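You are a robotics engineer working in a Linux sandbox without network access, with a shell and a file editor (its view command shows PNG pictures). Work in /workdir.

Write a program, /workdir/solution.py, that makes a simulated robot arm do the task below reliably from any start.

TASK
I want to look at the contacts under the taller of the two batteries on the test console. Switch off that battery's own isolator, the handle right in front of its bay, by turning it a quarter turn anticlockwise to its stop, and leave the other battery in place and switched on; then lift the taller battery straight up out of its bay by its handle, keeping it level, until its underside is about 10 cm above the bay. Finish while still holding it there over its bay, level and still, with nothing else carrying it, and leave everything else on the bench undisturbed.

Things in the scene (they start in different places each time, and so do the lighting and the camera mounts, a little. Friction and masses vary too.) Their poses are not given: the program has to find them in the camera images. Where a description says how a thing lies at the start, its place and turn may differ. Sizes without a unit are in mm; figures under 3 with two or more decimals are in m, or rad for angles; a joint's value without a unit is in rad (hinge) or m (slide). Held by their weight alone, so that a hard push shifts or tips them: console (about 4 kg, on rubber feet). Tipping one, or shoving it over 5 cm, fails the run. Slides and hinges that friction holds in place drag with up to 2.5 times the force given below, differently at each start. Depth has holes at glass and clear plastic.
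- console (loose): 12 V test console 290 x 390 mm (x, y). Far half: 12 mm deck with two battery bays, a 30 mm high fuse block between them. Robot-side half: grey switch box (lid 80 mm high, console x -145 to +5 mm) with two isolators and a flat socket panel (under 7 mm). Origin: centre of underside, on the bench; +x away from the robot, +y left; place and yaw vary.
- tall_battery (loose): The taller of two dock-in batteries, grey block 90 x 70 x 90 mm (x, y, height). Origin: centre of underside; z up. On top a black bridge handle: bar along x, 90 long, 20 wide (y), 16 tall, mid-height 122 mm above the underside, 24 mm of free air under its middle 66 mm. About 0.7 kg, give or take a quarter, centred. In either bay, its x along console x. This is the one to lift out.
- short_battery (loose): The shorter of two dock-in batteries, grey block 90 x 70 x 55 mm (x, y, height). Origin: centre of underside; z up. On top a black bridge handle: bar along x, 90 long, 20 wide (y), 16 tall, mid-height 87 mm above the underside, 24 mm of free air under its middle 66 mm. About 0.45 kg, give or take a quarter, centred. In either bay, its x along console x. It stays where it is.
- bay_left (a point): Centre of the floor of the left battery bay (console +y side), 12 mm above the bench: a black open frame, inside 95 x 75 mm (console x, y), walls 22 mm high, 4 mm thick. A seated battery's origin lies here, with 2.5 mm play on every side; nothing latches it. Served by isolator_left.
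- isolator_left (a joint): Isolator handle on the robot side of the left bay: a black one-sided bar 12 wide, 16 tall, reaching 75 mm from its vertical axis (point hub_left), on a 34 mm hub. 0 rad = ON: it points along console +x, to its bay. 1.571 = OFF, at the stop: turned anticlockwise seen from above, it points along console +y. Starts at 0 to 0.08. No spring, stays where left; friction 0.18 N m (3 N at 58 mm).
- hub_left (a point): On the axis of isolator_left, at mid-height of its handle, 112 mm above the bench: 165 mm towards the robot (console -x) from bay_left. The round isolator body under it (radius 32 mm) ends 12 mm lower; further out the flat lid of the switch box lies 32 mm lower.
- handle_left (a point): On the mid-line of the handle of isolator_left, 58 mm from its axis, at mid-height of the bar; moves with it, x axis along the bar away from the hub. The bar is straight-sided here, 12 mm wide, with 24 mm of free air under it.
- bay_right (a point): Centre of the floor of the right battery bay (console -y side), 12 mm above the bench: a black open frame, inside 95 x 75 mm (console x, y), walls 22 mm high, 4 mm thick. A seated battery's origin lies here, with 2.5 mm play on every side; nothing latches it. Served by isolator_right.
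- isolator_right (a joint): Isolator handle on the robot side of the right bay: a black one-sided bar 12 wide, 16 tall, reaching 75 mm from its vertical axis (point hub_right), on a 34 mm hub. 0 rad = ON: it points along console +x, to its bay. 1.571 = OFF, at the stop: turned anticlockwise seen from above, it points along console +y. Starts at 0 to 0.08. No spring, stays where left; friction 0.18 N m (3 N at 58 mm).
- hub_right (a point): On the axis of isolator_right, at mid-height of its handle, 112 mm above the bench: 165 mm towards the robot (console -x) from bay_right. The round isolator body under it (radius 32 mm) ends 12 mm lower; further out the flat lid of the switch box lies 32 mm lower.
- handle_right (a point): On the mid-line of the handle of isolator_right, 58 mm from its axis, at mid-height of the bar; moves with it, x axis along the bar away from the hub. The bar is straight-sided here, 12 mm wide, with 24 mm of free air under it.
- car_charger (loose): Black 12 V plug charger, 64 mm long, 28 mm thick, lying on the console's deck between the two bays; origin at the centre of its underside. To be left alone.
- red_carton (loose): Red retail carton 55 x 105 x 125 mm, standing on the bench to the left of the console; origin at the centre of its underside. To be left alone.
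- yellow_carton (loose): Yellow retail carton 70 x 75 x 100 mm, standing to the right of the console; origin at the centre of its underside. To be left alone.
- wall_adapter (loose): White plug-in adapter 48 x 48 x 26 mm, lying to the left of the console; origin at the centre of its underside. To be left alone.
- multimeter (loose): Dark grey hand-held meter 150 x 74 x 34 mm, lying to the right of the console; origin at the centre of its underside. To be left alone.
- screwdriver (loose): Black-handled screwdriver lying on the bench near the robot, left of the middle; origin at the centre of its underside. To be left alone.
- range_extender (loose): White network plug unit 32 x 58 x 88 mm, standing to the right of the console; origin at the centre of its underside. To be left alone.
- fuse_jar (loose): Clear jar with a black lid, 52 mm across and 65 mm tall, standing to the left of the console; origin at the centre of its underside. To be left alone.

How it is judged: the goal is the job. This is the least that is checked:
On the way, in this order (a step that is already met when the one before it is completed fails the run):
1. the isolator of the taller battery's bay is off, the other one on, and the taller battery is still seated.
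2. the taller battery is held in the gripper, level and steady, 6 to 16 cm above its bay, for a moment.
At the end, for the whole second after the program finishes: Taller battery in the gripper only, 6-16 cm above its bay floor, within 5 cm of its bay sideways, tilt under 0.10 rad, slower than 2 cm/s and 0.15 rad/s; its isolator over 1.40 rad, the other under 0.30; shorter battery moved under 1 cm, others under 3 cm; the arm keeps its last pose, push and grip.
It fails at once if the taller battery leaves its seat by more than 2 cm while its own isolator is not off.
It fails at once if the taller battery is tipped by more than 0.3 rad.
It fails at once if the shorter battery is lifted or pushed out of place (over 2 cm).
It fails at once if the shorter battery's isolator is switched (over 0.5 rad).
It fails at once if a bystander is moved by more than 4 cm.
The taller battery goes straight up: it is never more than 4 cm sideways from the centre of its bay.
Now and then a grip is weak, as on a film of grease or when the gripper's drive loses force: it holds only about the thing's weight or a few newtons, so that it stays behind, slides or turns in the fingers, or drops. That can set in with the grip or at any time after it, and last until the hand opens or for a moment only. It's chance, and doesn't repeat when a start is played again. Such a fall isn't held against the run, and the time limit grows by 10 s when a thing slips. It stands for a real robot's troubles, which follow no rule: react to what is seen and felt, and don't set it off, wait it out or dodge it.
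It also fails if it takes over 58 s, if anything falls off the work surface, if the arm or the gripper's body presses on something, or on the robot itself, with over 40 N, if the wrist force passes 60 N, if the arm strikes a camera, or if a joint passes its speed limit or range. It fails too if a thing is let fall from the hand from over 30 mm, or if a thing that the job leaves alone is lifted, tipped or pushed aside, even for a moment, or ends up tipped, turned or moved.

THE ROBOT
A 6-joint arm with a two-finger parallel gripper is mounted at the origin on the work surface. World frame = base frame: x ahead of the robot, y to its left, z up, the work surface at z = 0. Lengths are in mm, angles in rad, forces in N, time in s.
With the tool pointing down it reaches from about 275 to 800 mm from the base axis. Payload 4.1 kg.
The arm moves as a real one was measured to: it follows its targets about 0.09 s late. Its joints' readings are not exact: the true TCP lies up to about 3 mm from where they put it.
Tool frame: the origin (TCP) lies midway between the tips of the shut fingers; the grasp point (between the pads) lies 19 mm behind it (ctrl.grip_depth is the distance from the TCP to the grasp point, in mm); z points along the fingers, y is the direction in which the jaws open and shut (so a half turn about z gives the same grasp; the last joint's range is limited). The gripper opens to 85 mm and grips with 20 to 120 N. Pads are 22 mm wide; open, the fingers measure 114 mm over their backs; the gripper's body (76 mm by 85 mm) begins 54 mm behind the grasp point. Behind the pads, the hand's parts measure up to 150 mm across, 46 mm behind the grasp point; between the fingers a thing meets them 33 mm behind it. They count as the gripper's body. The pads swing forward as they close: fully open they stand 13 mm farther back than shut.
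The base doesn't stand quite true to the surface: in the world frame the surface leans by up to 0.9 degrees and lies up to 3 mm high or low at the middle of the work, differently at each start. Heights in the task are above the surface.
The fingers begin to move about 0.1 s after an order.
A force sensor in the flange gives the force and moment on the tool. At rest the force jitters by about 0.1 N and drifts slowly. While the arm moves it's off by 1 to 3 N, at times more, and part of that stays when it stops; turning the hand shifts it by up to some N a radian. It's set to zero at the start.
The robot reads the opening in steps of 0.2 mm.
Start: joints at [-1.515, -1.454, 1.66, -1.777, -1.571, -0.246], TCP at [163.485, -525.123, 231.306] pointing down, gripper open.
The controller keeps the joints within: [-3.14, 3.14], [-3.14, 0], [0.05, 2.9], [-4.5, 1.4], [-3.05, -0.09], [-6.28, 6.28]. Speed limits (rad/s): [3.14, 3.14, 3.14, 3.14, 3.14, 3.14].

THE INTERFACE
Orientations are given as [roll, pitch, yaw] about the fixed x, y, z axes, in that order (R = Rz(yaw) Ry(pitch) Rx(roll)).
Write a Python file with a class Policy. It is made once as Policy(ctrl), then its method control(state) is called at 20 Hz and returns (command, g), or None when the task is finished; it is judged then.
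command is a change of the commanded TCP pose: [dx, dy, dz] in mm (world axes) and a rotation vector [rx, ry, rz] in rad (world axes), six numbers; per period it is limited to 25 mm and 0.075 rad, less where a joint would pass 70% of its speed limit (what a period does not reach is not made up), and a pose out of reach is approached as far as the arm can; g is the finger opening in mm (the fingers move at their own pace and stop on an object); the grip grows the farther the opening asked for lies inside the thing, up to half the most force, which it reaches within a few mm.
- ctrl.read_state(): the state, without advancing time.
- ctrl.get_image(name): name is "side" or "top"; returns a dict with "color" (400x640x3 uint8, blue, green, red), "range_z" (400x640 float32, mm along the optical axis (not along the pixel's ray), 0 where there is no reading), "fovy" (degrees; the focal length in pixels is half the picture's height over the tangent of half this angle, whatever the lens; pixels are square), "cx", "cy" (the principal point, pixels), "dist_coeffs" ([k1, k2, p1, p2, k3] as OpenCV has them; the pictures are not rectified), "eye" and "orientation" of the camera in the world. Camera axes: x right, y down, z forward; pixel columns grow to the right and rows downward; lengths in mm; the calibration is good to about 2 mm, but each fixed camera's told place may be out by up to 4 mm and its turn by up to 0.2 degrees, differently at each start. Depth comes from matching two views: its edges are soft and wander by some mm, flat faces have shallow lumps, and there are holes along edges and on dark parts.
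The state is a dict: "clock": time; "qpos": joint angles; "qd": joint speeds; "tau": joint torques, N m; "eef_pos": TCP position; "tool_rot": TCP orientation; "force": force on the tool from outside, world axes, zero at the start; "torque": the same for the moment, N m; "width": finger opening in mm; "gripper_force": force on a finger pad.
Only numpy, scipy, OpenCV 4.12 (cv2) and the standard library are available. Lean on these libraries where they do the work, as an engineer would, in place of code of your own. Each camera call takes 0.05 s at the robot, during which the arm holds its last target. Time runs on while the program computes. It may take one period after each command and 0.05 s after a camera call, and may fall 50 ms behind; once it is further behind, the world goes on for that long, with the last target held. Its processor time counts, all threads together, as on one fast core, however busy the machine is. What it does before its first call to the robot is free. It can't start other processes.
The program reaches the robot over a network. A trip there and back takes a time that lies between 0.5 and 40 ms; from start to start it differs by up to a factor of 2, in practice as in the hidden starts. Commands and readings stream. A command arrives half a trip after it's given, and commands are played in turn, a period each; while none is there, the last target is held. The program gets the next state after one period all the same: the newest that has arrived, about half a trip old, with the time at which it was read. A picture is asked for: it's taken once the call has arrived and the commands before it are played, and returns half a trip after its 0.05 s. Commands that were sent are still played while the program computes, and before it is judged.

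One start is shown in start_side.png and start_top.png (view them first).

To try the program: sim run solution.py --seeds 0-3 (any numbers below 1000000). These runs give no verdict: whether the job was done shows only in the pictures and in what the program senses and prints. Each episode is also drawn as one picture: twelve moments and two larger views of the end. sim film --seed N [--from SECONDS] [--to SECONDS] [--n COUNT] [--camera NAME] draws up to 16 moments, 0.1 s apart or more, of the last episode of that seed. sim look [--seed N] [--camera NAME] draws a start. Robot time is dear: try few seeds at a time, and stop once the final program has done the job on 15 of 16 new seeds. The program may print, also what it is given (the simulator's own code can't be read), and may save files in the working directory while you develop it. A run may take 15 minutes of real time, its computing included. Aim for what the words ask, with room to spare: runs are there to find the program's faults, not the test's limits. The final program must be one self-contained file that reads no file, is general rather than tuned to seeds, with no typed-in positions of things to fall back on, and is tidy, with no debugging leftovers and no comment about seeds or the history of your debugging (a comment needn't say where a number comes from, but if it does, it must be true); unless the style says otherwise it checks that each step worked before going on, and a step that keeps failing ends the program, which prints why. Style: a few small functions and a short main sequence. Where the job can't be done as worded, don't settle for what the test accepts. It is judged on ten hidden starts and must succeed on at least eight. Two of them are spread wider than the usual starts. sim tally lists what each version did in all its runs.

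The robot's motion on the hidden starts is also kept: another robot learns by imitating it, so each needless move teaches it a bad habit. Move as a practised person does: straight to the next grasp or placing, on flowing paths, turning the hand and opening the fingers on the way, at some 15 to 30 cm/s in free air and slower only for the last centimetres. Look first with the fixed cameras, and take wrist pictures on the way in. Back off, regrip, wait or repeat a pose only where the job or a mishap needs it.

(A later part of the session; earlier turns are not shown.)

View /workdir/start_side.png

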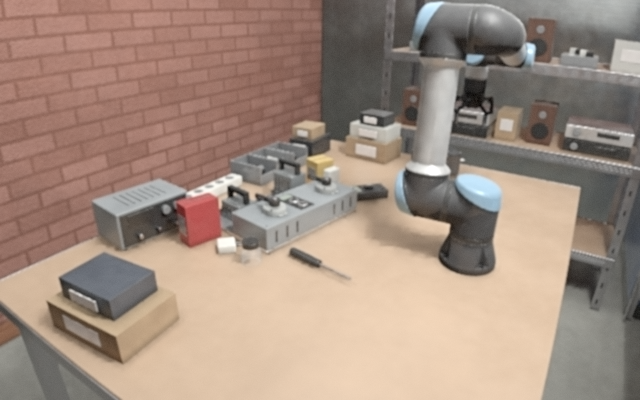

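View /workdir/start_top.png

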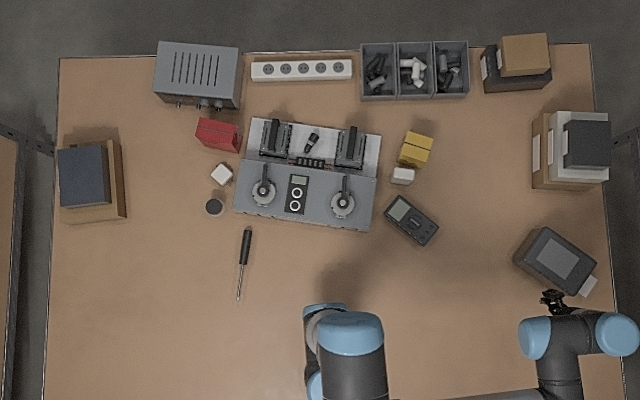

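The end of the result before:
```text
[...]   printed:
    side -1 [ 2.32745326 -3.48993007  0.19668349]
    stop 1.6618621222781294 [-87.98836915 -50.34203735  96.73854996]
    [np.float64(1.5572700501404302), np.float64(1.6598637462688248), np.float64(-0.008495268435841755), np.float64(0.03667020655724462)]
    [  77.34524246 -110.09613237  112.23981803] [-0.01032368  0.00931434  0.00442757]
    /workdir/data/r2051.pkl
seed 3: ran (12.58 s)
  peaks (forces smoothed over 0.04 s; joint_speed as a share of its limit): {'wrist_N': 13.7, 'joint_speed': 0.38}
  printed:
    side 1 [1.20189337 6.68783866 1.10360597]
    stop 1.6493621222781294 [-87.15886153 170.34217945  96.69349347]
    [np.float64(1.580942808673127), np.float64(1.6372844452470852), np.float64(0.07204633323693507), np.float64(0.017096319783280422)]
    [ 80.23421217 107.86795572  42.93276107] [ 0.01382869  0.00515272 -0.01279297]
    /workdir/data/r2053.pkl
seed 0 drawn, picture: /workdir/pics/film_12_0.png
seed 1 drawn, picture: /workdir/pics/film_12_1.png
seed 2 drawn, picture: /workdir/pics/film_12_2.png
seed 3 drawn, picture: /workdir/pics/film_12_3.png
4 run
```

```bash
cd /workdir; cat > show.py <<'E'
import pickle,sys,numpy as np
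np.set_printoptions(precision=1,suppress=True,linewidth=200,floatmode='fixed')
d=pickle.load(open(f'data/r{sys.argv[1]}.pkl','rb'));t0,t1=map(float,sys.argv[2:4]);k=int(sys.argv[4]) if len(sys.argv)>4 else 1
for l in d['log'][::k]:
    if t0<=l['clock']<=t1: print(f"{l['clock']:.2f} {l['ph']:5s}",l['tcp'],l['tgt'],'F',l['f'],'T',l['torque']*100,f"w {l['width']:.1f} g {l['g']:.0f} gf {l['gripper_force']:.1f}")
E
python3 show.py 2053 4.2 14; python3 show.py 2050 5.5 14
```

View /workdir/pics/film_12_3.png

```text
4.22 turn  [-27.0 125.0  96.0] [-30.5 135.0  96.0] F [ 2.5 -6.1  0.2] T [-151.4  -46.6   -6.7] w 28.9 g 18 gf 2.9
4.27 turn  [-27.5 128.1  96.2] [-32.1 138.2  96.0] F [ 6.9 -5.7 -0.3] T [-162.4 -163.1   -3.8] w 25.5 g 17 gf 3.1
4.32 turn  [-28.4 131.4  96.4] [-33.8 141.4  96.0] F [ 6.0 -5.5 -0.0] T [-148.5 -162.6   -2.6] w 22.3 g 17 gf 3.1
4.37 turn  [-29.8 134.7  96.4] [-35.8 144.4  96.0] F [ 6.6 -5.6  0.9] T [-134.6 -181.4   -2.2] w 18.9 g 17 gf 3.1
4.42 turn  [-31.3 138.0  96.5] [-38.0 147.3  96.0] F [ 6.5 -3.6  0.1] T [-117.9 -195.3   -2.6] w 17.2 g 17 gf 3.1
4.47 turn  [-33.1 141.2  96.5] [-40.3 150.0  96.0] F [ 6.6 -3.6  0.2] T [-107.5 -192.6   -3.7] w 17.0 g 17 gf 3.1
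4.52 turn  [-35.1 144.2  96.5] [-42.8 152.6  96.0] F [ 6.8 -2.8 -0.7] T [ -92.1 -215.5   -1.5] w 17.0 g 17 gf 3.2
4.57 turn  [-37.3 147.1  96.5] [-45.4 155.1  96.0] F [ 7.4 -2.0 -0.3] T [ -73.9 -219.4   -2.5] w 17.0 g 17 gf 3.2
4.62 turn  [-39.6 149.9  96.5] [-48.2 157.4  96.0] F [ 7.9 -1.4 -0.9] T [ -58.9 -230.7   -0.3] w 17.0 g 17 gf 3.2
4.67 turn  [-42.1 152.6  96.5] [-51.1 159.5  96.0] F [ 7.8 -1.5 -1.0] T [ -47.0 -228.8   -2.1] w 17.0 g 17 gf 3.2
4.72 turn  [-44.8 155.0  96.5] [-54.1 161.4  96.0] F [ 7.7 -0.1 -1.0] T [ -29.7 -235.7   -1.8] w 17.0 g 17 gf 3.2
4.77 turn  [-47.6 157.4  96.5] [-57.3 163.2  96.0] F [ 6.7 -0.3 -1.0] T [ -23.0 -226.9   -2.6] w 17.0 g 17 gf 3.2
4.82 turn  [-50.5 159.6  96.5] [-60.5 164.8  96.0] F [ 6.5  0.3 -1.0] T [ -14.4 -222.4   -0.8] w 17.0 g 17 gf 3.2
4.87 turn  [-53.5 161.5  96.5] [-63.3 165.9  96.0] F [ 7.0  1.0 -1.6] T [   5.6 -227.6   -0.8] w 17.0 g 17 gf 3.2
4.92 turn  [-56.7 163.3  96.5] [-65.8 166.8  96.0] F [ 6.8  0.1 -1.9] T [   8.2 -219.0   -2.1] w 17.0 g 17 gf 3.2
4.97 turn  [-59.8 164.9  96.5] [-67.9 167.5  96.0] F [ 6.1  1.5 -2.0] T [  33.7 -218.1    0.3] w 17.0 g 17 gf 3.2
5.02 turn  [-62.6 166.1  96.5] [-69.7 168.0  96.0] F [ 7.6  2.2 -1.6] T [  59.4 -227.1   -0.5] w 17.0 g 17 gf 3.2
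5.07 turn  [-65.0 167.1  96.5] [-71.3 168.4  96.0] F [ 8.1  2.0 -0.7] T [  65.6 -221.4   -1.2] w 17.0 g 17 gf 3.1
5.12 turn  [-67.1 167.8  96.5] [-72.6 168.7  96.0] F [ 7.1  2.5 -1.2] T [  77.7 -216.1    0.8] w 17.0 g 17 gf 3.1
5.17 turn  [-69.0 168.3  96.5] [-73.7 168.9  96.0] F [ 6.5  3.3 -2.2] T [  84.0 -215.2    0.9] w 17.0 g 17 gf 3.1
5.22 turn  [-70.5 168.7  96.5] [-74.7 169.1  96.0] F [ 5.8  2.7 -1.6] T [  84.7 -206.3    3.5] w 17.0 g 17 gf 3.1
5.27 turn  [-71.8 169.1  96.6] [-75.5 169.2  96.0] F [ 6.1  3.4 -1.7] T [  91.6 -203.5    2.0] w 17.0 g 17 gf 3.0
5.32 turn  [-73.0 169.3  96.5] [-76.2 169.4  96.0] F [ 6.3  3.1 -0.1] T [ 100.1 -206.5    1.5] w 17.0 g 17 gf 3.0
5.37 turn  [-74.0 169.5  96.6] [-77.0 169.5  96.0] F [ 6.1  3.6 -0.4] T [ 101.9 -201.9    3.7] w 17.0 g 17 gf 3.0
5.42 turn  [-74.8 169.7  96.5] [-77.7 169.6  96.0] F [ 5.9  3.3 -0.7] T [ 104.3 -199.6    0.6] w 17.0 g 17 gf 3.0
5.47 turn  [-75.6 169.8  96.5] [-78.5 169.6  96.0] F [ 5.7  3.5 -0.6] T [  99.7 -195.9    0.4] w 17.0 g 17 gf 3.0
5.52 turn  [-76.4 169.9  96.5] [-79.2 169.7  96.0] F [ 5.7  3.8 -1.0] T [ 102.4 -194.1    0.5] w 17.0 g 17 gf 3.0
5.57 turn  [-77.1 170.0  96.5] [-80.0 169.8  96.0] F [ 5.9  3.9 -0.4] T [ 105.2 -194.5    1.3] w 17.0 g 17 gf 3.0
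5.62 turn  [-77.9 170.1  96.5] [-80.7 169.8  96.0] F [ 6.0  3.6 -1.1] T [ 107.6 -190.6    1.0] w 17.0 g 17 gf 3.0
5.67 turn  [-78.6 170.2  96.5] [-81.5 169.9  96.0] F [ 5.4  3.7 -0.2] T [ 108.4 -189.8    0.6] w 17.0 g 17 gf 3.0
5.72 turn  [-79.4 170.2  96.5] [-82.2 169.9  96.0] F [5.7 4.2 0.0] T [ 112.0 -191.3    0.5] w 17.0 g 17 gf 3.0
5.77 turn  [-80.1 170.3  96.5] [-83.0 170.0  96.0] F [5.4 3.8 0.1] T [ 112.3 -187.4    1.2] w 17.0 g 17 gf 3.0
5.82 turn  [-80.9 170.4  96.5] [-83.7 170.0  96.0] F [ 6.1  3.8 -0.2] T [ 115.1 -185.1    0.6] w 17.0 g 17 gf 3.0
5.87 turn  [-81.6 170.4  96.5] [-84.5 170.0  96.0] F [ 5.3  4.0 -0.8] T [ 114.8 -182.1    1.2] w 17.0 g 17 gf 3.0
5.92 turn  [-82.4 170.4  96.5] [-85.2 170.0  96.0] F [ 4.3  3.9 -1.2] T [ 116.8 -180.2    1.6] w 17.0 g 17 gf 3.0
5.97 turn  [-83.2 170.5  96.5] [-86.0 170.0  96.0] F [ 5.1  4.3 -0.5] T [ 117.5 -179.1    1.0] w 17.0 g 17 gf 3.0
6.02 turn  [-83.9 170.5  96.5] [-86.7 170.0  96.0] F [ 4.7  4.5 -0.7] T [ 119.9 -176.4    2.0] w 17.0 g 17 gf 3.0
6.07 turn  [-84.7 170.5  96.5] [-87.5 169.9  96.0] F [ 4.5  4.1 -0.2] T [ 119.7 -175.6    2.1] w 17.0 g 17 gf 3.0
6.12 turn  [-85.4 170.5  96.5] [-88.2 169.9  96.0] F [ 4.6  4.3 -0.2] T [ 121.8 -172.3    2.8] w 17.0 g 17 gf 3.0
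6.17 turn  [-86.2 170.5  96.5] [-89.0 169.9  96.0] F [4.6 4.2 0.3] T [ 122.4 -171.0   -0.1] w 17.0 g 17 gf 3.0
6.22 turn  [-86.8 170.4  96.6] [-89.7 169.8  96.0] F [ 8.8  3.9 -1.1] T [ 104.2 -292.5   -2.5] w 17.0 g 17 gf 5.4
6.27 stop  [-87.2 170.3  96.7] [-89.7 169.8  96.0] F [12.7  3.4 -2.9] T [  65.6 -367.1   -5.6] w 17.0 g 50 gf 6.9
6.32 stop  [-87.8 170.1  96.7] [-89.7 169.8  96.0] F [11.8  0.9 -2.6] T [   9.2 -339.1  -11.1] w 17.0 g 50 gf 6.6
6.37 stop  [-88.3 169.9  96.6] [-89.7 169.8  96.0] F [11.6  0.2 -2.6] T [  -6.1 -335.4   -8.4] w 17.0 g 50 gf 6.6
6.42 stop  [-88.9 169.8  96.4] [-89.7 169.8  96.0] F [-1.5 -1.5 -0.8] T [1.1 7.6 0.7] w 20.6 g 50 gf 0.0
6.47 cross [-89.6 169.8  96.0] [-89.7 169.8  97.3] F [-1.5 -1.6 -0.4] T [-2.0  6.5  1.2] w 27.9 g 50 gf 0.0
6.52 cross [-89.7 169.8  96.0] [-89.7 169.8  99.0] F [-1.7 -1.9 -0.2] T [-0.2  3.9  2.6] w 35.4 g 50 gf 0.0
6.57 cross [-89.8 169.8  96.4] [-89.7 169.8 102.5] F [-1.6 -1.4 -0.2] T [-1.8  5.7  1.8] w 42.8 g 50 gf 0.0
6.62 cross [-89.8 169.8  97.6] [-89.7 169.8 107.6] F [-1.1 -1.2 -0.2] T [-0.7  3.4  3.3] w 49.3 g 50 gf 0.0
6.67 cross [-89.8 169.7  99.8] [-89.6 169.8 114.2] F [-1.3 -1.4 -0.8] T [-1.2  3.6 -0.1] w 50.0 g 50 gf 0.0
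6.72 cross [-89.9 169.7 103.4] [-89.3 169.7 122.1] F [-1.7 -1.4 -1.7] T [-3.6  4.2  2.7] w 50.0 g 50 gf 0.0
6.77 cross [-89.8 169.7 108.6] [-88.6 169.4 131.5] F [-1.2 -1.2 -1.5] T [-0.5  4.8  2.2] w 50.0 g 50 gf 0.0
6.82 cross [-89.6 169.6 115.2] [-87.0 168.8 142.3] F [-1.9 -2.2 -1.6] T [-1.0  6.7  1.3] w 50.0 g 50 gf 0.0
6.87 cross [-89.2 169.5 123.3] [-84.0 167.8 152.8] F [-1.8 -1.9 -2.2] T [0.2 8.0 1.5] w 50.0 g 50 gf 0.0
6.92 cross [-88.2 169.2 132.8] [-80.1 166.4 161.1] F [-1.6 -1.8 -1.5] T [0.2 9.7 0.8] w 50.0 g 50 gf 0.0
6.97 cross [-86.2 168.6 143.2] [-75.7 164.9 167.5] F [-2.4 -0.5 -1.0] T [ 2.0 13.9  2.4] w 50.0 g 50 gf 0.0
7.02 cross [-83.1 167.7 153.0] [-70.9 163.2 172.6] F [-1.5 -2.2  0.3] T [0.0 9.5 1.6] w 50.0 g 50 gf 0.0
7.07 cross [-79.2 166.4 161.3] [-65.8 161.4 176.8] F [-1.8 -2.0  0.6] T [0.9 9.9 0.4] w 50.0 g 50 gf 0.0
7.12 cross [-74.9 164.8 167.8] [-60.3 159.5 180.3] F [-1.1 -1.0 -1.2] T [-1.4  6.5  1.1] w 50.0 g 50 gf 0.0
7.17 cross [-70.1 163.1 172.9] [-54.7 157.5 183.2] F [-2.3 -1.9 -0.9] T [-0.0  7.2  0.4] w 50.0 g 50 gf 0.0
7.22 cross [-65.0 161.3 177.0] [-48.8 155.4 185.7] F [-1.8 -1.4 -1.7] T [-2.4  7.7  0.4] w 50.0 g 50 gf 0.0
7.27 cross [-59.6 159.3 180.5] [-42.7 153.2 187.8] F [-2.6 -1.4 -1.0] T [0.1 9.3 1.0] w 50.0 g 50 gf 0.0
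7.32 cross [-54.0 157.3 183.4] [-36.4 151.0 189.5] F [-2.7 -1.3 -0.7] T [ 0.8  8.0 -0.2] w 50.0 g 50 gf 0.0
7.37 cross [-48.1 155.2 185.9] [-29.9 148.7 190.9] F [-1.8 -0.9 -0.4] T [-2.2  6.0  0.6] w 50.0 g 50 gf 0.0
7.42 cross [-42.0 153.1 187.9] [-23.2 146.4 192.0] F [-2.4 -0.9 -1.2] T [-1.0  6.4  0.9] w 50.0 g 50 gf 0.0
7.47 cross [-35.6 150.8 189.6] [-16.4 144.0 192.8] F [-1.6 -0.6 -0.6] T [-1.5  6.1 -0.3] w 50.0 g 50 gf 0.0
7.52 cross [-29.2 148.6 191.0] [ -9.3 141.5 193.4] F [-1.5 -0.5 -1.8] T [-0.2  5.8  2.1] w 50.0 g 50 gf 0.0
7.57 cross [-22.5 146.2 192.1] [ -2.1 139.0 193.6] F [-1.4 -1.3 -1.0] T [-1.0  5.9 -3.2] w 50.0 g 50 gf 0.0
7.62 cross [-15.6 143.8 192.8] [  5.2 136.4 193.6] F [-2.4 -0.5 -1.0] T [ 1.3  6.7 -0.4] w 50.0 g 50 gf 0.0
7.67 cross [ -8.6 141.3 193.4] [ 12.8 133.7 193.2] F [-2.3 -0.9  0.2] T [1.5 5.8 1.7] w 50.0 g 50 gf 0.0
7.72 cross [ -1.4 138.8 193.6] [ 20.5 131.0 192.5] F [-2.1 -1.3 -0.7] T [0.1 6.3 0.7] w 50.0 g 50 gf 0.0
7.77 cross [  6.0 136.2 193.6] [ 28.5 128.2 191.3] F [-2.1 -1.1 -0.9] T [ 0.6  7.0 -0.1] w 50.0 g 50 gf 0.0
7.82 cross [ 13.6 133.5 193.2] [ 36.7 125.3 189.5] F [-2.1 -1.3  0.2] T [0.9 8.8 0.1] w 50.0 g 50 gf 0.0
7.87 cross [ 21.4 130.8 192.4] [ 45.2 122.2 186.9] F [-1.8 -1.2  0.1] T [ 0.5  6.1 -0.2] w 50.0 g 50 gf 0.0
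7.92 cross [ 29.4 128.0 191.1] [ 54.3 119.0 182.9] F [-2.3 -0.6  0.2] T [1.9 5.5 1.2] w 50.0 g 50 gf 0.0
7.97 cross [ 37.7 125.0 189.2] [ 63.7 115.7 176.5] F [-2.0 -0.3 -0.2] T [ 1.1  8.9 -0.9] w 50.0 g 50 gf 0.0
8.02 cross [ 46.4 122.0 186.3] [ 71.0 113.2 168.2] F [-2.1 -1.0  1.3] T [1.9 7.6 0.6] w 50.0 g 50 gf 0.0
8.07 cross [ 55.5 118.9 181.9] [ 75.4 111.6 159.3] F [-1.0 -0.3  0.5] T [ 0.2  2.0 -1.4] w 50.0 g 50 gf 0.0
8.12 cross [ 64.1 115.8 175.4] [ 77.8 110.8 151.0] F [-0.1 -1.3  1.0] T [-3.1 -7.9 -0.5] w 50.0 g 50 gf 0.0
8.17 cross [ 70.7 113.3 167.3] [ 78.9 110.4 143.6] F [-0.1 -1.3 -0.6] T [ -6.8 -12.9  -2.2] w 50.0 g 50 gf 0.0
8.22 cross [ 75.0 111.7 158.6] [ 79.5 110.2 137.1] F [-1.1 -0.5 -1.2] T [-5.2 -7.8 -0.4] w 50.0 g 50 gf 0.0
8.27 cross [ 77.4 110.7 150.4] [ 79.8 110.1 131.5] F [-0.6 -0.2 -0.2] T [-3.6 -4.6 -0.8] w 50.0 g 50 gf 0.0
8.32 cross [ 78.7 110.3 143.0] [ 79.9 110.0 126.7] F [-1.0 -1.1 -0.5] T [-1.3  1.3 -0.6] w 50.0 g 50 gf 0.0
8.37 cross [ 79.4 110.1 136.7] [ 80.0 110.0 122.5] F [-1.3 -0.7 -0.4] T [0.3 3.2 0.0] w 50.0 g 50 gf 0.0
8.42 cross [ 79.7 110.0 131.2] [ 80.0 110.0 118.9] F [-1.4 -1.0 -1.4] T [-0.5  2.3 -0.2] w 50.0 g 50 gf 0.0
8.47 cross [ 79.8 110.0 126.4] [ 80.0 110.0 115.9] F [-1.4 -0.3 -0.8] T [-0.0  5.2  0.5] w 50.0 g 50 gf 0.0
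8.52 cross [ 79.9 110.0 122.3] [ 80.0 110.0 114.2] F [-0.7 -0.0 -1.2] T [ 1.8  3.7 -0.2] w 50.0 g 50 gf 0.0
8.57 cross [ 79.9 110.0 118.7] [ 80.0 110.0 113.0] F [-0.8  0.3 -1.4] T [ 1.8  4.9 -0.1] w 50.0 g 50 gf 0.0
8.62 close [ 79.9 110.0 116.0] [ 80.0 110.0 113.0] F [-1.5  0.1 -1.3] T [ 0.8  4.9 -0.1] w 50.0 g 0 gf 0.0
8.67 close [ 79.9 110.0 114.2] [ 80.0 110.0 113.0] F [-1.3 -0.0 -0.8] T [ 0.9  2.9 -1.1] w 50.0 g 0 gf 0.0
8.72 close [ 79.9 110.0 113.2] [ 80.0 110.0 113.0] F [-1.8  0.1 -1.0] T [1.3 3.3 0.2] w 50.0 g 0 gf 0.0
8.77 close [ 79.9 110.0 113.0] [ 80.0 110.0 113.0] F [-1.4  0.2 -0.7] T [ 1.1  4.8 -0.4] w 46.4 g 0 gf 0.0
8.82 close [ 80.0 110.0 113.0] [ 80.0 110.0 113.0] F [-1.3  0.2 -0.9] T [1.9 4.8 0.0] w 39.3 g 0 gf 0.0
8.87 close [ 80.0 110.0 113.0] [ 80.0 110.0 113.0] F [-1.5  0.1 -0.9] T [2.2 3.0 1.1] w 31.8 g 0 gf 0.0
8.92 close [ 80.0 110.2 113.1] [ 80.0 110.0 113.0] F [-1.8  4.4  1.9] T [100.5 -12.2   3.4] w 24.3 g 0 gf 1.5
8.97 close [ 80.1 110.5 113.3] [ 80.0 110.0 113.0] F [-1.5  4.1 -0.4] T [105.4 -11.8  16.5] w 18.9 g 0 gf 58.7
9.02 close [ 80.1 110.5 113.3] [ 80.0 110.0 113.0] F [-1.2  3.8  1.6] T [106.4 -13.6  14.0] w 18.9 g 0 gf 58.4
9.07 close [ 80.1 110.5 113.3] [ 80.0 110.0 113.0] F [-1.3  4.2  1.6] T [103.4 -15.6  15.1] w 18.9 g 0 gf 58.4
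9.12 close [ 80.1 110.5 113.3] [ 80.0 110.0 113.0] F [-1.1  3.8  1.5] T [103.9 -15.6  16.2] w 18.9 g 0 gf 58.4
9.17 close [ 80.1 110.5 113.3] [ 80.0 110.0 113.0] F [-1.2  4.0  1.7] T [104.1 -13.0  16.0] w 18.9 g 0 gf 58.4
9.22 close [ 80.1 110.5 113.3] [ 80.0 110.0 113.0] F [-1.5  4.0  1.5] T [103.1 -16.6  14.6] w 18.9 g 0 gf 58.4
9.27 close [ 80.1 110.5 113.3] [ 80.0 110.0 113.0] F [-1.0  3.8  0.8] T [101.8 -24.6  14.3] w 19.2 g 0 gf 35.9
9.32 close [ 80.1 110.5 113.3] [ 80.0 110.0 113.0] F [-1.0  3.7  0.8] T [104.2 -23.6  16.9] w 19.4 g 0 gf 32.4
9.37 close [ 80.1 110.5 113.3] [ 80.0 110.0 113.0] F [-1.2  3.9  1.1] T [103.2 -21.4  14.9] w 19.4 g 0 gf 31.9
9.42 lift  [ 80.0 110.5 113.3] [ 80.0 110.0 113.7] F [-1.1  3.9  1.0] T [104.5 -21.2  14.3] w 19.4 g 0 gf 31.8
9.60 lift  [ 80.0 110.5 113.3] [ 80.0 110.0 115.9] F [-1.1  3.7  0.9] T [103.2 -24.8  15.4] w 19.4 g 0 gf 31.8
9.65 lift  [ 80.0 110.5 113.4] [ 80.0 110.0 119.5] F [-0.2  2.7 -3.4] T [ 76.2 -36.6  13.4] w 19.4 g 0 gf 31.4
9.70 lift  [ 79.8 110.4 114.2] [ 80.0 110.0 124.5] F [-1.6  2.5 -3.8] T [ 80.1 -13.5  13.4] w 19.4 g 0 gf 30.8
9.75 lift  [ 79.6 110.3 116.3] [ 80.0 110.0 130.3] F [-0.8  2.5 -3.6] T [81.9 -9.5 14.8] w 19.4 g 0 gf 29.1
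9.80 lift  [ 79.6 110.4 119.9] [ 80.0 110.0 136.2] F [-1.4  2.7 -3.5] T [83.8 -8.2 14.2] w 19.4 g 0 gf 26.2
9.85 lift  [ 79.7 110.3 124.9] [ 80.0 110.0 142.1] F [-1.4  2.3 -3.1] T [85.5 -7.4 10.1] w 19.4 g 0 gf 22.7
9.90 lift  [ 79.8 110.3 130.6] [ 80.0 110.0 147.9] F [-1.3  1.6 -1.9] T [67.5 -5.1  8.1] w 19.4 g 0 gf 18.1
9.95 lift  [ 79.9 110.3 136.5] [ 80.0 110.0 153.8] F [-0.8  1.5 -2.3] T [46.8 -4.6  6.3] w 18.5 g 0 gf 27.6
10.00 lift  [ 79.9 110.2 142.4] [ 80.0 110.0 159.7] F [-1.2  0.2 -1.6] T [ 8.8  4.9 -0.3] w 14.8 g 0 gf 0.0
10.05 lift  [ 80.0 110.1 148.4] [ 80.0 110.0 165.5] F [-1.4  0.1 -1.6] T [-0.2  4.7 -0.7] w 6.8 g 0 gf 0.0
10.10 lift  [ 80.0 110.0 154.3] [ 80.0 110.0 171.4] F [-0.6  0.2 -1.2] T [1.4 3.9 0.2] w 0.5 g 0 gf 0.0
10.15 lift  [ 80.0 110.0 160.2] [ 80.0 110.0 177.3] F [-1.3 -0.8 -0.9] T [ 1.1  4.1 -1.2] w 0.0 g 0 gf 0.0
10.20 lift  [ 80.0 110.0 166.1] [ 80.0 110.0 183.1] F [-1.6 -0.6 -1.0] T [ 0.2  4.5 -0.1] w 0.0 g 0 gf 0.0
10.25 lift  [ 80.0 110.0 172.0] [ 80.0 110.0 189.0] F [-1.2 -1.2 -1.4] T [-0.4  5.9 -1.2] w 0.0 g 0 gf 0.0
10.30 lift  [ 80.0 110.0 177.8] [ 80.0 110.0 194.5] F [-1.7 -0.9 -0.6] T [1.3 5.7 0.1] w 0.0 g 0 gf 0.0
10.35 lift  [ 80.0 110.0 183.7] [ 80.0 110.0 199.3] F [-1.7 -0.7 -1.4] T [ 1.0  4.7 -1.7] w 0.0 g 0 gf 0.0
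10.40 lift  [ 80.0 110.0 189.4] [ 80.0 110.0 203.5] F [-1.6  0.4 -1.5] T [ 1.8  4.5 -0.4] w 0.0 g 0 gf 0.0
10.45 lift  [ 80.1 110.0 194.8] [ 80.0 110.0 207.0] F [-2.2 -0.5 -0.6] T [1.2 4.9 0.9] w 0.0 g 0 gf 0.0
10.50 lift  [ 80.1 110.0 199.6] [ 80.0 110.0 210.1] F [-1.9 -0.4  0.4] T [-0.1  4.5 -2.7] w 0.0 g 0 gf 0.0
10.55 lift  [ 80.1 110.0 203.7] [ 80.0 110.0 212.3] F [-1.2  0.1 -0.9] T [ 1.6  4.2 -1.6] w 0.0 g 0 gf 0.0
10.60 lift  [ 80.1 110.0 207.3] [ 80.0 110.0 213.0] F [-1.4 -0.2 -0.9] T [ 1.7  6.3 -1.8] w 0.0 g 0 gf 0.0
10.65 hold  [ 80.1 110.0 210.1] [ 80.0 110.0 213.0] F [-1.7 -0.3 -1.6] T [ 0.5  4.7 -1.8] w 0.0 g 0 gf 0.0
10.70 hold  [ 80.1 110.0 212.1] [ 80.0 110.0 213.0] F [-0.9 -0.7 -0.8] T [0.0 4.7 0.3] w 0.0 g 0 gf 0.0
10.75 hold  [ 80.1 110.0 212.9] [ 80.0 110.0 213.0] F [-0.8 -0.6 -1.2] T [-0.6  3.1  0.2] w 0.0 g 0 gf 0.0
10.80 hold  [ 80.0 110.0 213.1] [ 80.0 110.0 213.0] F [-1.0 -0.4 -1.1] T [ 0.1  4.6 -1.6] w 0.0 g 0 gf 0.0
10.85 hold  [ 80.0 110.0 213.1] [ 80.0 110.0 213.0] F [-0.8 -0.5 -1.3] T [ 0.3  2.2 -1.3] w 0.0 g 0 gf 0.0
10.90 hold  [ 80.0 110.0 213.0] [ 80.0 110.0 213.0] F [-1.0 -0.8 -1.4] T [ 0.2  4.7 -1.6] w 0.0 g 0 gf 0.0
10.95 hold  [ 80.0 110.0 213.0] [ 80.0 110.0 213.0] F [-1.2 -0.3 -1.3] T [-0.8  3.8 -0.5] w 0.0 g 0 gf 0.0
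11.00 hold  [ 80.0 110.0 213.0] [ 80.0 110.0 213.0] F [-0.8 -0.4 -1.1] T [ 2.3  4.2 -0.7] w 0.0 g 0 gf 0.0
11.05 hold  [ 80.0 110.0 213.0] [ 80.0 110.0 213.0] F [-1.0 -0.4 -0.9] T [ 1.5  4.0 -0.1] w 0.0 g 0 gf 0.0
11.10 hold  [ 80.0 110.0 213.0] [ 80.0 110.0 213.0] F [-0.9 -0.5 -1.0] T [ 1.8  4.0 -0.4] w 0.0 g 0 gf 0.0
11.15 hold  [ 80.0 110.0 213.0] [ 80.0 110.0 213.0] F [-0.8 -0.6 -1.0] T [-0.1  4.6 -1.0] w 0.0 g 0 gf 0.0
5.53 cross [-86.1 -50.0  99.3] [-85.8 -50.1 114.3] F [-3.0  7.0 -0.3] T [ 3.9 -1.2  8.7] w 50.0 g 50 gf 0.0
5.58 cross [-86.1 -49.9 102.7] [-85.6 -50.2 122.3] F [-3.8  6.5 -0.8] T [3.8 1.6 9.8] w 50.0 g 50 gf 0.0
5.63 cross [-86.1 -49.9 107.7] [-84.8 -50.4 131.8] F [-3.5  6.9 -0.7] T [3.3 0.5 9.0] w 50.0 g 50 gf 0.0
5.68 cross [-85.9 -50.0 114.1] [-83.2 -51.0 142.6] F [-3.6  7.0 -1.1] T [ 3.6 -1.0  9.9] w 50.0 g 50 gf 0.0
5.73 cross [-85.6 -50.1 122.0] [-80.2 -52.1 153.4] F [-4.1  7.6 -0.4] T [5.0 1.9 9.2] w 50.0 g 50 gf 0.0
5.78 cross [-84.7 -50.4 131.4] [-76.2 -53.6 161.8] F [-3.6  6.6 -1.5] T [5.5 2.9 9.0] w 50.0 g 50 gf 0.0
5.83 cross [-82.8 -51.1 141.8] [-71.6 -55.2 168.3] F [-3.6  7.2 -0.2] T [6.7 7.4 9.0] w 50.0 g 50 gf 0.0
5.88 cross [-79.8 -52.2 152.0] [-66.7 -57.0 173.5] F [-4.0  7.4  0.1] T [ 6.3  5.9 10.2] w 50.0 g 50 gf 0.0
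5.93 cross [-75.9 -53.6 160.7] [-61.4 -58.9 177.7] F [-3.1  7.0  0.3] T [6.4 2.4 9.7] w 50.0 g 50 gf 0.0
5.98 cross [-71.5 -55.2 167.5] [-55.8 -60.9 181.2] F [-4.7  5.8  0.0] T [ 5.3  2.4 11.8] w 50.0 g 50 gf 0.0
6.03 cross [-66.7 -57.0 172.9] [-49.9 -63.0 184.1] F [-2.5  6.1  1.6] T [ 6.5 -0.6  8.6] w 50.0 g 50 gf 0.0
6.08 cross [-61.5 -58.8 177.3] [-43.8 -65.2 186.5] F [-1.6  6.5  0.9] T [5.4 0.4 9.8] w 50.0 g 50 gf 0.0
6.13 cross [-56.0 -60.9 180.9] [-37.5 -67.5 188.5] F [-2.0  7.6 -0.3] T [ 5.4  0.0 11.3] w 50.0 g 50 gf 0.0
6.18 cross [-50.2 -63.0 183.9] [-31.0 -69.9 190.1] F [-2.0  6.9  0.0] T [ 4.0 -0.9  9.6] w 50.0 g 50 gf 0.0
6.23 cross [-44.1 -65.1 186.3] [-24.3 -72.3 191.5] F [-2.0  7.9  0.1] T [ 3.8 -1.2 11.4] w 50.0 g 50 gf 0.0
6.28 cross [-37.8 -67.4 188.4] [-17.4 -74.8 192.5] F [-1.8  7.0 -0.5] T [ 5.8  1.8 10.4] w 50.0 g 50 gf 0.0
6.33 cross [-31.4 -69.7 190.1] [-10.3 -77.3 193.2] F [-1.7  6.7 -0.7] T [ 4.5  1.1 11.1] w 50.0 g 50 gf 0.0
6.38 cross [-24.7 -72.2 191.4] [ -3.1 -80.0 193.6] F [-1.6  6.7  0.2] T [ 4.3 -1.2  9.6] w 50.0 g 50 gf 0.0
6.43 cross [-17.8 -74.7 192.4] [  4.4 -82.7 193.6] F [-0.1  7.5  0.1] T [ 3.0 -1.0 10.4] w 50.0 g 50 gf 0.0
6.48 cross [-10.7 -77.2 193.1] [ 12.0 -85.4 193.4] F [ 0.0  5.9 -0.7] T [ 3.5 -0.2  8.7] w 50.0 g 50 gf 0.0
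6.53 cross [ -3.5 -79.8 193.6] [ 19.8 -88.2 192.7] F [-0.2  6.7 -0.2] T [ 4.9 -1.0 10.6] w 50.0 g 50 gf 0.0
6.58 cross [  3.9 -82.5 193.7] [ 27.9 -91.2 191.6] F [-0.8  5.9  0.8] T [ 4.5 -3.2  9.2] w 50.0 g 50 gf 0.0
6.63 cross [ 11.6 -85.3 193.4] [ 36.2 -94.2 189.9] F [0.6 6.0 0.3] T [ 6.1 -1.8 10.8] w 50.0 g 50 gf 0.0
6.68 cross [ 19.4 -88.1 192.8] [ 44.9 -97.3 187.3] F [-0.8  4.8 -0.1] T [ 4.4 -0.9  8.6] w 50.0 g 50 gf 0.0
6.73 cross [ 27.5 -91.0 191.7] [  54.1 -100.6  183.3] F [0.0 4.3 0.9] T [ 3.5 -1.2  8.7] w 50.0 g 50 gf 0.0
6.78 cross [ 35.8 -94.0 189.9] [  63.6 -104.1  176.9] F [-0.3  5.9 -0.0] T [ 4.3 -1.0  9.6] w 50.0 g 50 gf 0.0
6.83 cross [ 44.6 -97.2 187.3] [  71.0 -106.7  168.5] F [-0.1  5.7 -0.9] T [5.3 0.1 8.3] w 50.0 g 50 gf 0.0
6.88 cross [  53.8 -100.5  183.3] [  75.4 -108.3  159.6] F [1.3 5.1 0.7] T [ 2.5 -4.4  7.5] w 50.0 g 50 gf 0.0
6.93 cross [  62.6 -103.8  177.1] [  77.8 -109.2  151.2] F [0.9 4.7 1.3] T [ -2.7 -13.1   9.3] w 50.0 g 50 gf 0.0
6.98 cross [  69.7 -106.3  169.1] [  78.9 -109.6  143.8] F [2.1 3.8 0.6] T [ -4.2 -18.3   8.8] w 50.0 g 50 gf 0.0
7.03 cross [  74.3 -108.0  160.4] [  79.5 -109.8  137.3] F [ 2.2  4.0 -0.6] T [ -4.4 -14.2   6.9] w 50.0 g 50 gf 0.0
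7.08 cross [  77.0 -109.0  151.9] [  79.8 -109.9  131.6] F [1.4 4.1 0.0] T [ -0.4 -10.4   8.5] w 50.0 g 50 gf 0.0
7.13 cross [  78.5 -109.5  144.3] [  79.9 -110.0  126.8] F [0.8 4.8 0.7] T [ 1.6 -9.3  7.3] w 50.0 g 50 gf 0.0
7.18 cross [  79.2 -109.8  137.9] [  80.0 -110.0  122.6] F [ 0.5  4.5 -0.9] T [ 2.9 -3.9  9.1] w 50.0 g 50 gf 0.0
7.23 cross [  79.6 -109.9  132.1] [  80.0 -110.0  119.0] F [ 1.5  3.9 -0.5] T [ 1.6 -3.6  8.4] w 50.0 g 50 gf 0.0
7.28 cross [  79.8 -109.9  127.2] [  80.0 -110.0  116.0] F [ 1.2  3.7 -0.3] T [ 0.8 -4.2  7.8] w 50.0 g 50 gf 0.0
7.33 cross [  79.9 -110.0  123.0] [  80.0 -110.0  114.2] F [0.8 4.3 0.3] T [ 1.6 -4.7  7.9] w 50.0 g 50 gf 0.0
7.38 cross [  79.9 -110.0  119.3] [  80.0 -110.0  113.0] F [1.0 3.7 0.2] T [ 1.1 -4.2  5.0] w 50.0 g 50 gf 0.0
7.43 close [  79.9 -110.0  116.4] [  80.0 -110.0  113.0] F [ 1.0  4.5 -0.2] T [ 3.2 -4.0  7.8] w 50.0 g 0 gf 0.0
7.48 close [  79.9 -110.0  114.5] [  80.0 -110.0  113.0] F [0.7 4.6 0.0] T [ 2.4 -2.3  8.1] w 50.0 g 0 gf 0.0
7.53 close [  79.9 -110.0  113.3] [  80.0 -110.0  113.0] F [ 0.6  4.5 -0.5] T [ 2.1 -4.1  7.3] w 50.0 g 0 gf 0.0
7.58 close [  79.9 -110.0  113.0] [  80.0 -110.0  113.0] F [0.7 4.3 0.2] T [ 2.7 -4.3  7.4] w 47.6 g 0 gf 0.0
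7.63 close [  80.0 -110.0  112.9] [  80.0 -110.0  113.0] F [0.9 4.8 0.2] T [ 3.7 -5.2  7.5] w 40.5 g 0 gf 0.0
7.68 close [  80.0 -110.0  113.0] [  80.0 -110.0  113.0] F [1.0 4.3 0.4] T [ 1.7 -3.9  6.5] w 33.0 g 0 gf 0.0
7.73 close [  80.1 -110.3  113.2] [  80.0 -110.0  113.0] F [ 0.3 -0.2  4.1] T [-103.5   25.6    9.4] w 25.5 g 0 gf 1.6
7.78 close [  80.2 -110.6  113.5] [  80.0 -110.0  113.0] F [ 0.9 -3.1  1.8] T [-169.5   20.4   21.6] w 19.0 g 0 gf 58.7
7.83 close [  80.1 -110.7  113.5] [  80.0 -110.0  113.0] F [ 1.2 -0.3  3.6] T [-126.6    5.6   16.5] w 19.0 g 0 gf 58.3
7.88 close [  80.1 -110.7  113.5] [  80.0 -110.0  113.0] F [ 1.2 -0.3  3.6] T [-125.7    6.0   18.8] w 19.0 g 0 gf 58.4
7.93 close [  80.1 -110.7  113.5] [  80.0 -110.0  113.0] F [1.4 0.0 3.6] T [-124.9    6.8   18.2] w 19.0 g 0 gf 58.4
7.98 close [  80.2 -110.7  113.5] [  80.0 -110.0  113.0] F [ 1.3 -0.3  3.5] T [-124.5    6.4   18.3] w 19.0 g 0 gf 58.4
8.03 close [  80.1 -110.7  113.5] [  80.0 -110.0  113.0] F [ 1.4 -0.4  3.6] T [-124.5    6.3   16.1] w 19.0 g 0 gf 58.4
8.08 close [  80.1 -110.7  113.5] [  80.0 -110.0  113.0] F [ 1.5 -0.3  3.7] T [-124.2    5.8   17.7] w 19.0 g 0 gf 58.4
8.13 close [  80.1 -110.7  113.5] [  80.0 -110.0  113.0] F [ 1.3 -0.0  3.5] T [-124.6    5.4   17.1] w 19.0 g 0 gf 58.4
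8.18 close [  80.1 -110.7  113.5] [  80.0 -110.0  113.0] F [ 1.7 -0.1  3.5] T [-124.0    5.2   18.1] w 19.0 g 0 gf 58.4
8.23 lift  [  80.1 -110.7  113.5] [  80.0 -110.0  113.7] F [ 1.5 -0.0  3.4] T [-123.9    6.3   16.4] w 19.0 g 0 gf 58.4
8.43 lift  [  80.1 -110.7  113.5] [  80.0 -110.0  115.9] F [1.4 0.1 3.4] T [-125.8    4.7   17.9] w 19.0 g 0 gf 58.4
8.48 lift  [  80.0 -110.7  113.6] [  80.0 -110.0  119.5] F [ 2.3  0.1 -0.2] T [-123.3  -15.9   16.2] w 19.0 g 0 gf 58.5
8.53 lift  [  79.8 -110.5  114.0] [  80.0 -110.0  124.5] F [ 2.0  1.4 -8.8] T [-106.9  -26.5   14.4] w 19.0 g 0 gf 58.7
8.58 lift  [  79.4 -110.3  115.3] [  80.0 -110.0  130.3] F [  1.2   1.1 -10.8] T [-119.3    3.6   15.5] w 19.0 g 0 gf 58.7
8.63 lift  [  79.3 -110.2  118.5] [  80.0 -110.0  136.2] F [  0.5   1.7 -10.2] T [-105.7   11.3   15.5] w 19.0 g 0 gf 58.8
8.68 lift  [  79.3 -110.2  123.2] [  80.0 -110.0  142.1] F [  1.3   1.6 -10.5] T [-94.2  11.1  14.1] w 19.0 g 0 gf 58.9
8.73 lift  [  79.4 -110.2  128.8] [  80.0 -110.0  147.9] F [ 1.6  2.0 -9.9] T [-83.6   4.2  17.4] w 19.0 g 0 gf 59.1
8.78 lift  [  79.5 -110.2  134.6] [  80.0 -110.0  153.8] F [ 1.3  3.2 -9.3] T [-68.2  13.0  15.8] w 19.0 g 0 gf 59.0
8.83 lift  [  79.6 -110.0  140.6] [  80.0 -110.0  159.7] F [ 1.0  4.9 -8.5] T [36.3 -3.4  7.2] w 18.9 g 0 gf 59.2
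8.88 lift  [  79.6 -109.8  146.4] [  80.0 -110.0  165.5] F [ 1.0  3.9 -8.8] T [ 2.6 -2.8  9.2] w 18.9 g 0 gf 59.4
8.93 lift  [  79.6 -109.8  152.3] [  80.0 -110.0  171.4] F [ 0.7  4.3 -9.9] T [ 3.7 -0.7  7.5] w 18.9 g 0 gf 59.3
8.98 lift  [  79.6 -109.8  158.2] [  80.0 -110.0  177.3] F [ 1.1  4.5 -9.2] T [ 3.9 -1.1  7.9] w 18.9 g 0 gf 59.3
9.03 lift  [  79.6 -109.8  164.0] [  80.0 -110.0  183.1] F [ 1.5  4.0 -9.3] T [ 2.2 -1.2  8.2] w 18.9 g 0 gf 59.3
9.08 lift  [  79.6 -109.8  169.9] [  80.0 -110.0  189.0] F [ 1.9  3.7 -8.9] T [ 2.7 -1.1  7.0] w 18.9 g 0 gf 59.3
9.13 lift  [  79.6 -109.8  175.8] [  80.0 -110.0  194.5] F [ 1.0  4.2 -8.3] T [ 1.6 -3.3  6.9] w 18.9 g 0 gf 59.3
9.18 lift  [  79.7 -109.9  181.7] [  80.0 -110.0  199.3] F [ 1.7  4.7 -8.6] T [ 3.6 -1.9  8.4] w 18.9 g 0 gf 59.3
9.23 lift  [  79.7 -109.9  187.4] [  80.0 -110.0  203.5] F [ 1.6  4.8 -8.5] T [ 3.1 -1.0  7.5] w 18.9 g 0 gf 59.3
9.28 lift  [  79.7 -109.9  192.9] [  80.0 -110.0  207.0] F [ 1.1  5.2 -8.4] T [ 3.4 -0.9  7.7] w 18.9 g 0 gf 59.3
9.33 lift  [  79.7 -109.9  197.8] [  80.0 -110.0  210.1] F [ 1.2  4.5 -8.0] T [ 0.7 -1.8  7.7] w 18.9 g 0 gf 59.4
9.38 lift  [  79.7 -109.9  202.0] [  80.0 -110.0  212.3] F [ 0.5  4.0 -8.7] T [ 2.6 -2.0  6.8] w 18.9 g 0 gf 59.3
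9.43 lift  [  79.7 -109.9  205.7] [  80.0 -110.0  213.0] F [ 1.4  4.2 -8.4] T [ 3.2 -1.6  5.9] w 18.9 g 0 gf 59.3
9.48 hold  [  79.7 -109.9  208.7] [  80.0 -110.0  213.0] F [ 1.6  4.2 -8.3] T [ 2.9 -0.5  6.5] w 18.9 g 0 gf 59.4
9.53 hold  [  79.8 -109.9  210.8] [  80.0 -110.0  213.0] F [ 0.9  4.5 -7.8] T [ 2.0 -2.1  9.2] w 18.9 g 0 gf 59.4
9.58 hold  [  79.8 -109.9  211.8] [  80.0 -110.0  213.0] F [ 1.1  4.8 -7.8] T [ 3.9 -1.9  8.0] w 18.9 g 0 gf 59.4
9.63 hold  [  79.7 -109.9  212.0] [  80.0 -110.0  213.0] F [ 1.5  4.9 -8.5] T [ 2.8 -2.8  6.3] w 18.9 g 0 gf 59.4
9.68 hold  [  79.7 -109.9  212.0] [  80.0 -110.0  213.0] F [ 1.3  4.8 -8.5] T [ 2.1 -2.4  8.8] w 18.9 g 0 gf 59.4
9.73 hold  [  79.7 -109.9  211.9] [  80.0 -110.0  213.0] F [ 1.3  4.8 -8.2] T [2.9 0.1 8.6] w 18.9 g 0 gf 59.4
9.78 hold  [  79.6 -109.8  211.9] [  80.0 -110.0  213.0] F [ 1.4  4.7 -8.5] T [ 1.6 -0.3  7.7] w 18.9 g 0 gf 59.4
9.83 hold  [  79.6 -109.9  211.9] [  80.0 -110.0  213.0] F [ 1.3  4.8 -8.3] T [ 1.8 -1.8  7.4] w 18.9 g 0 gf 59.4
9.88 hold  [  79.6 -109.8  211.9] [  80.0 -110.0  213.0] F [ 1.2  4.8 -8.2] T [ 3.0 -2.8  8.6] w 18.9 g 0 gf 59.4
9.93 hold  [  79.6 -109.9  211.9] [  80.0 -110.0  213.0] F [ 1.4  5.0 -8.2] T [ 2.5 -1.4  9.8] w 18.9 g 0 gf 59.4
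9.98 hold  [  79.7 -109.8  211.9] [  80.0 -110.0  213.0] F [ 1.2  5.0 -8.2] T [ 3.1 -3.0  8.7] w 18.9 g 0 gf 59.4
```

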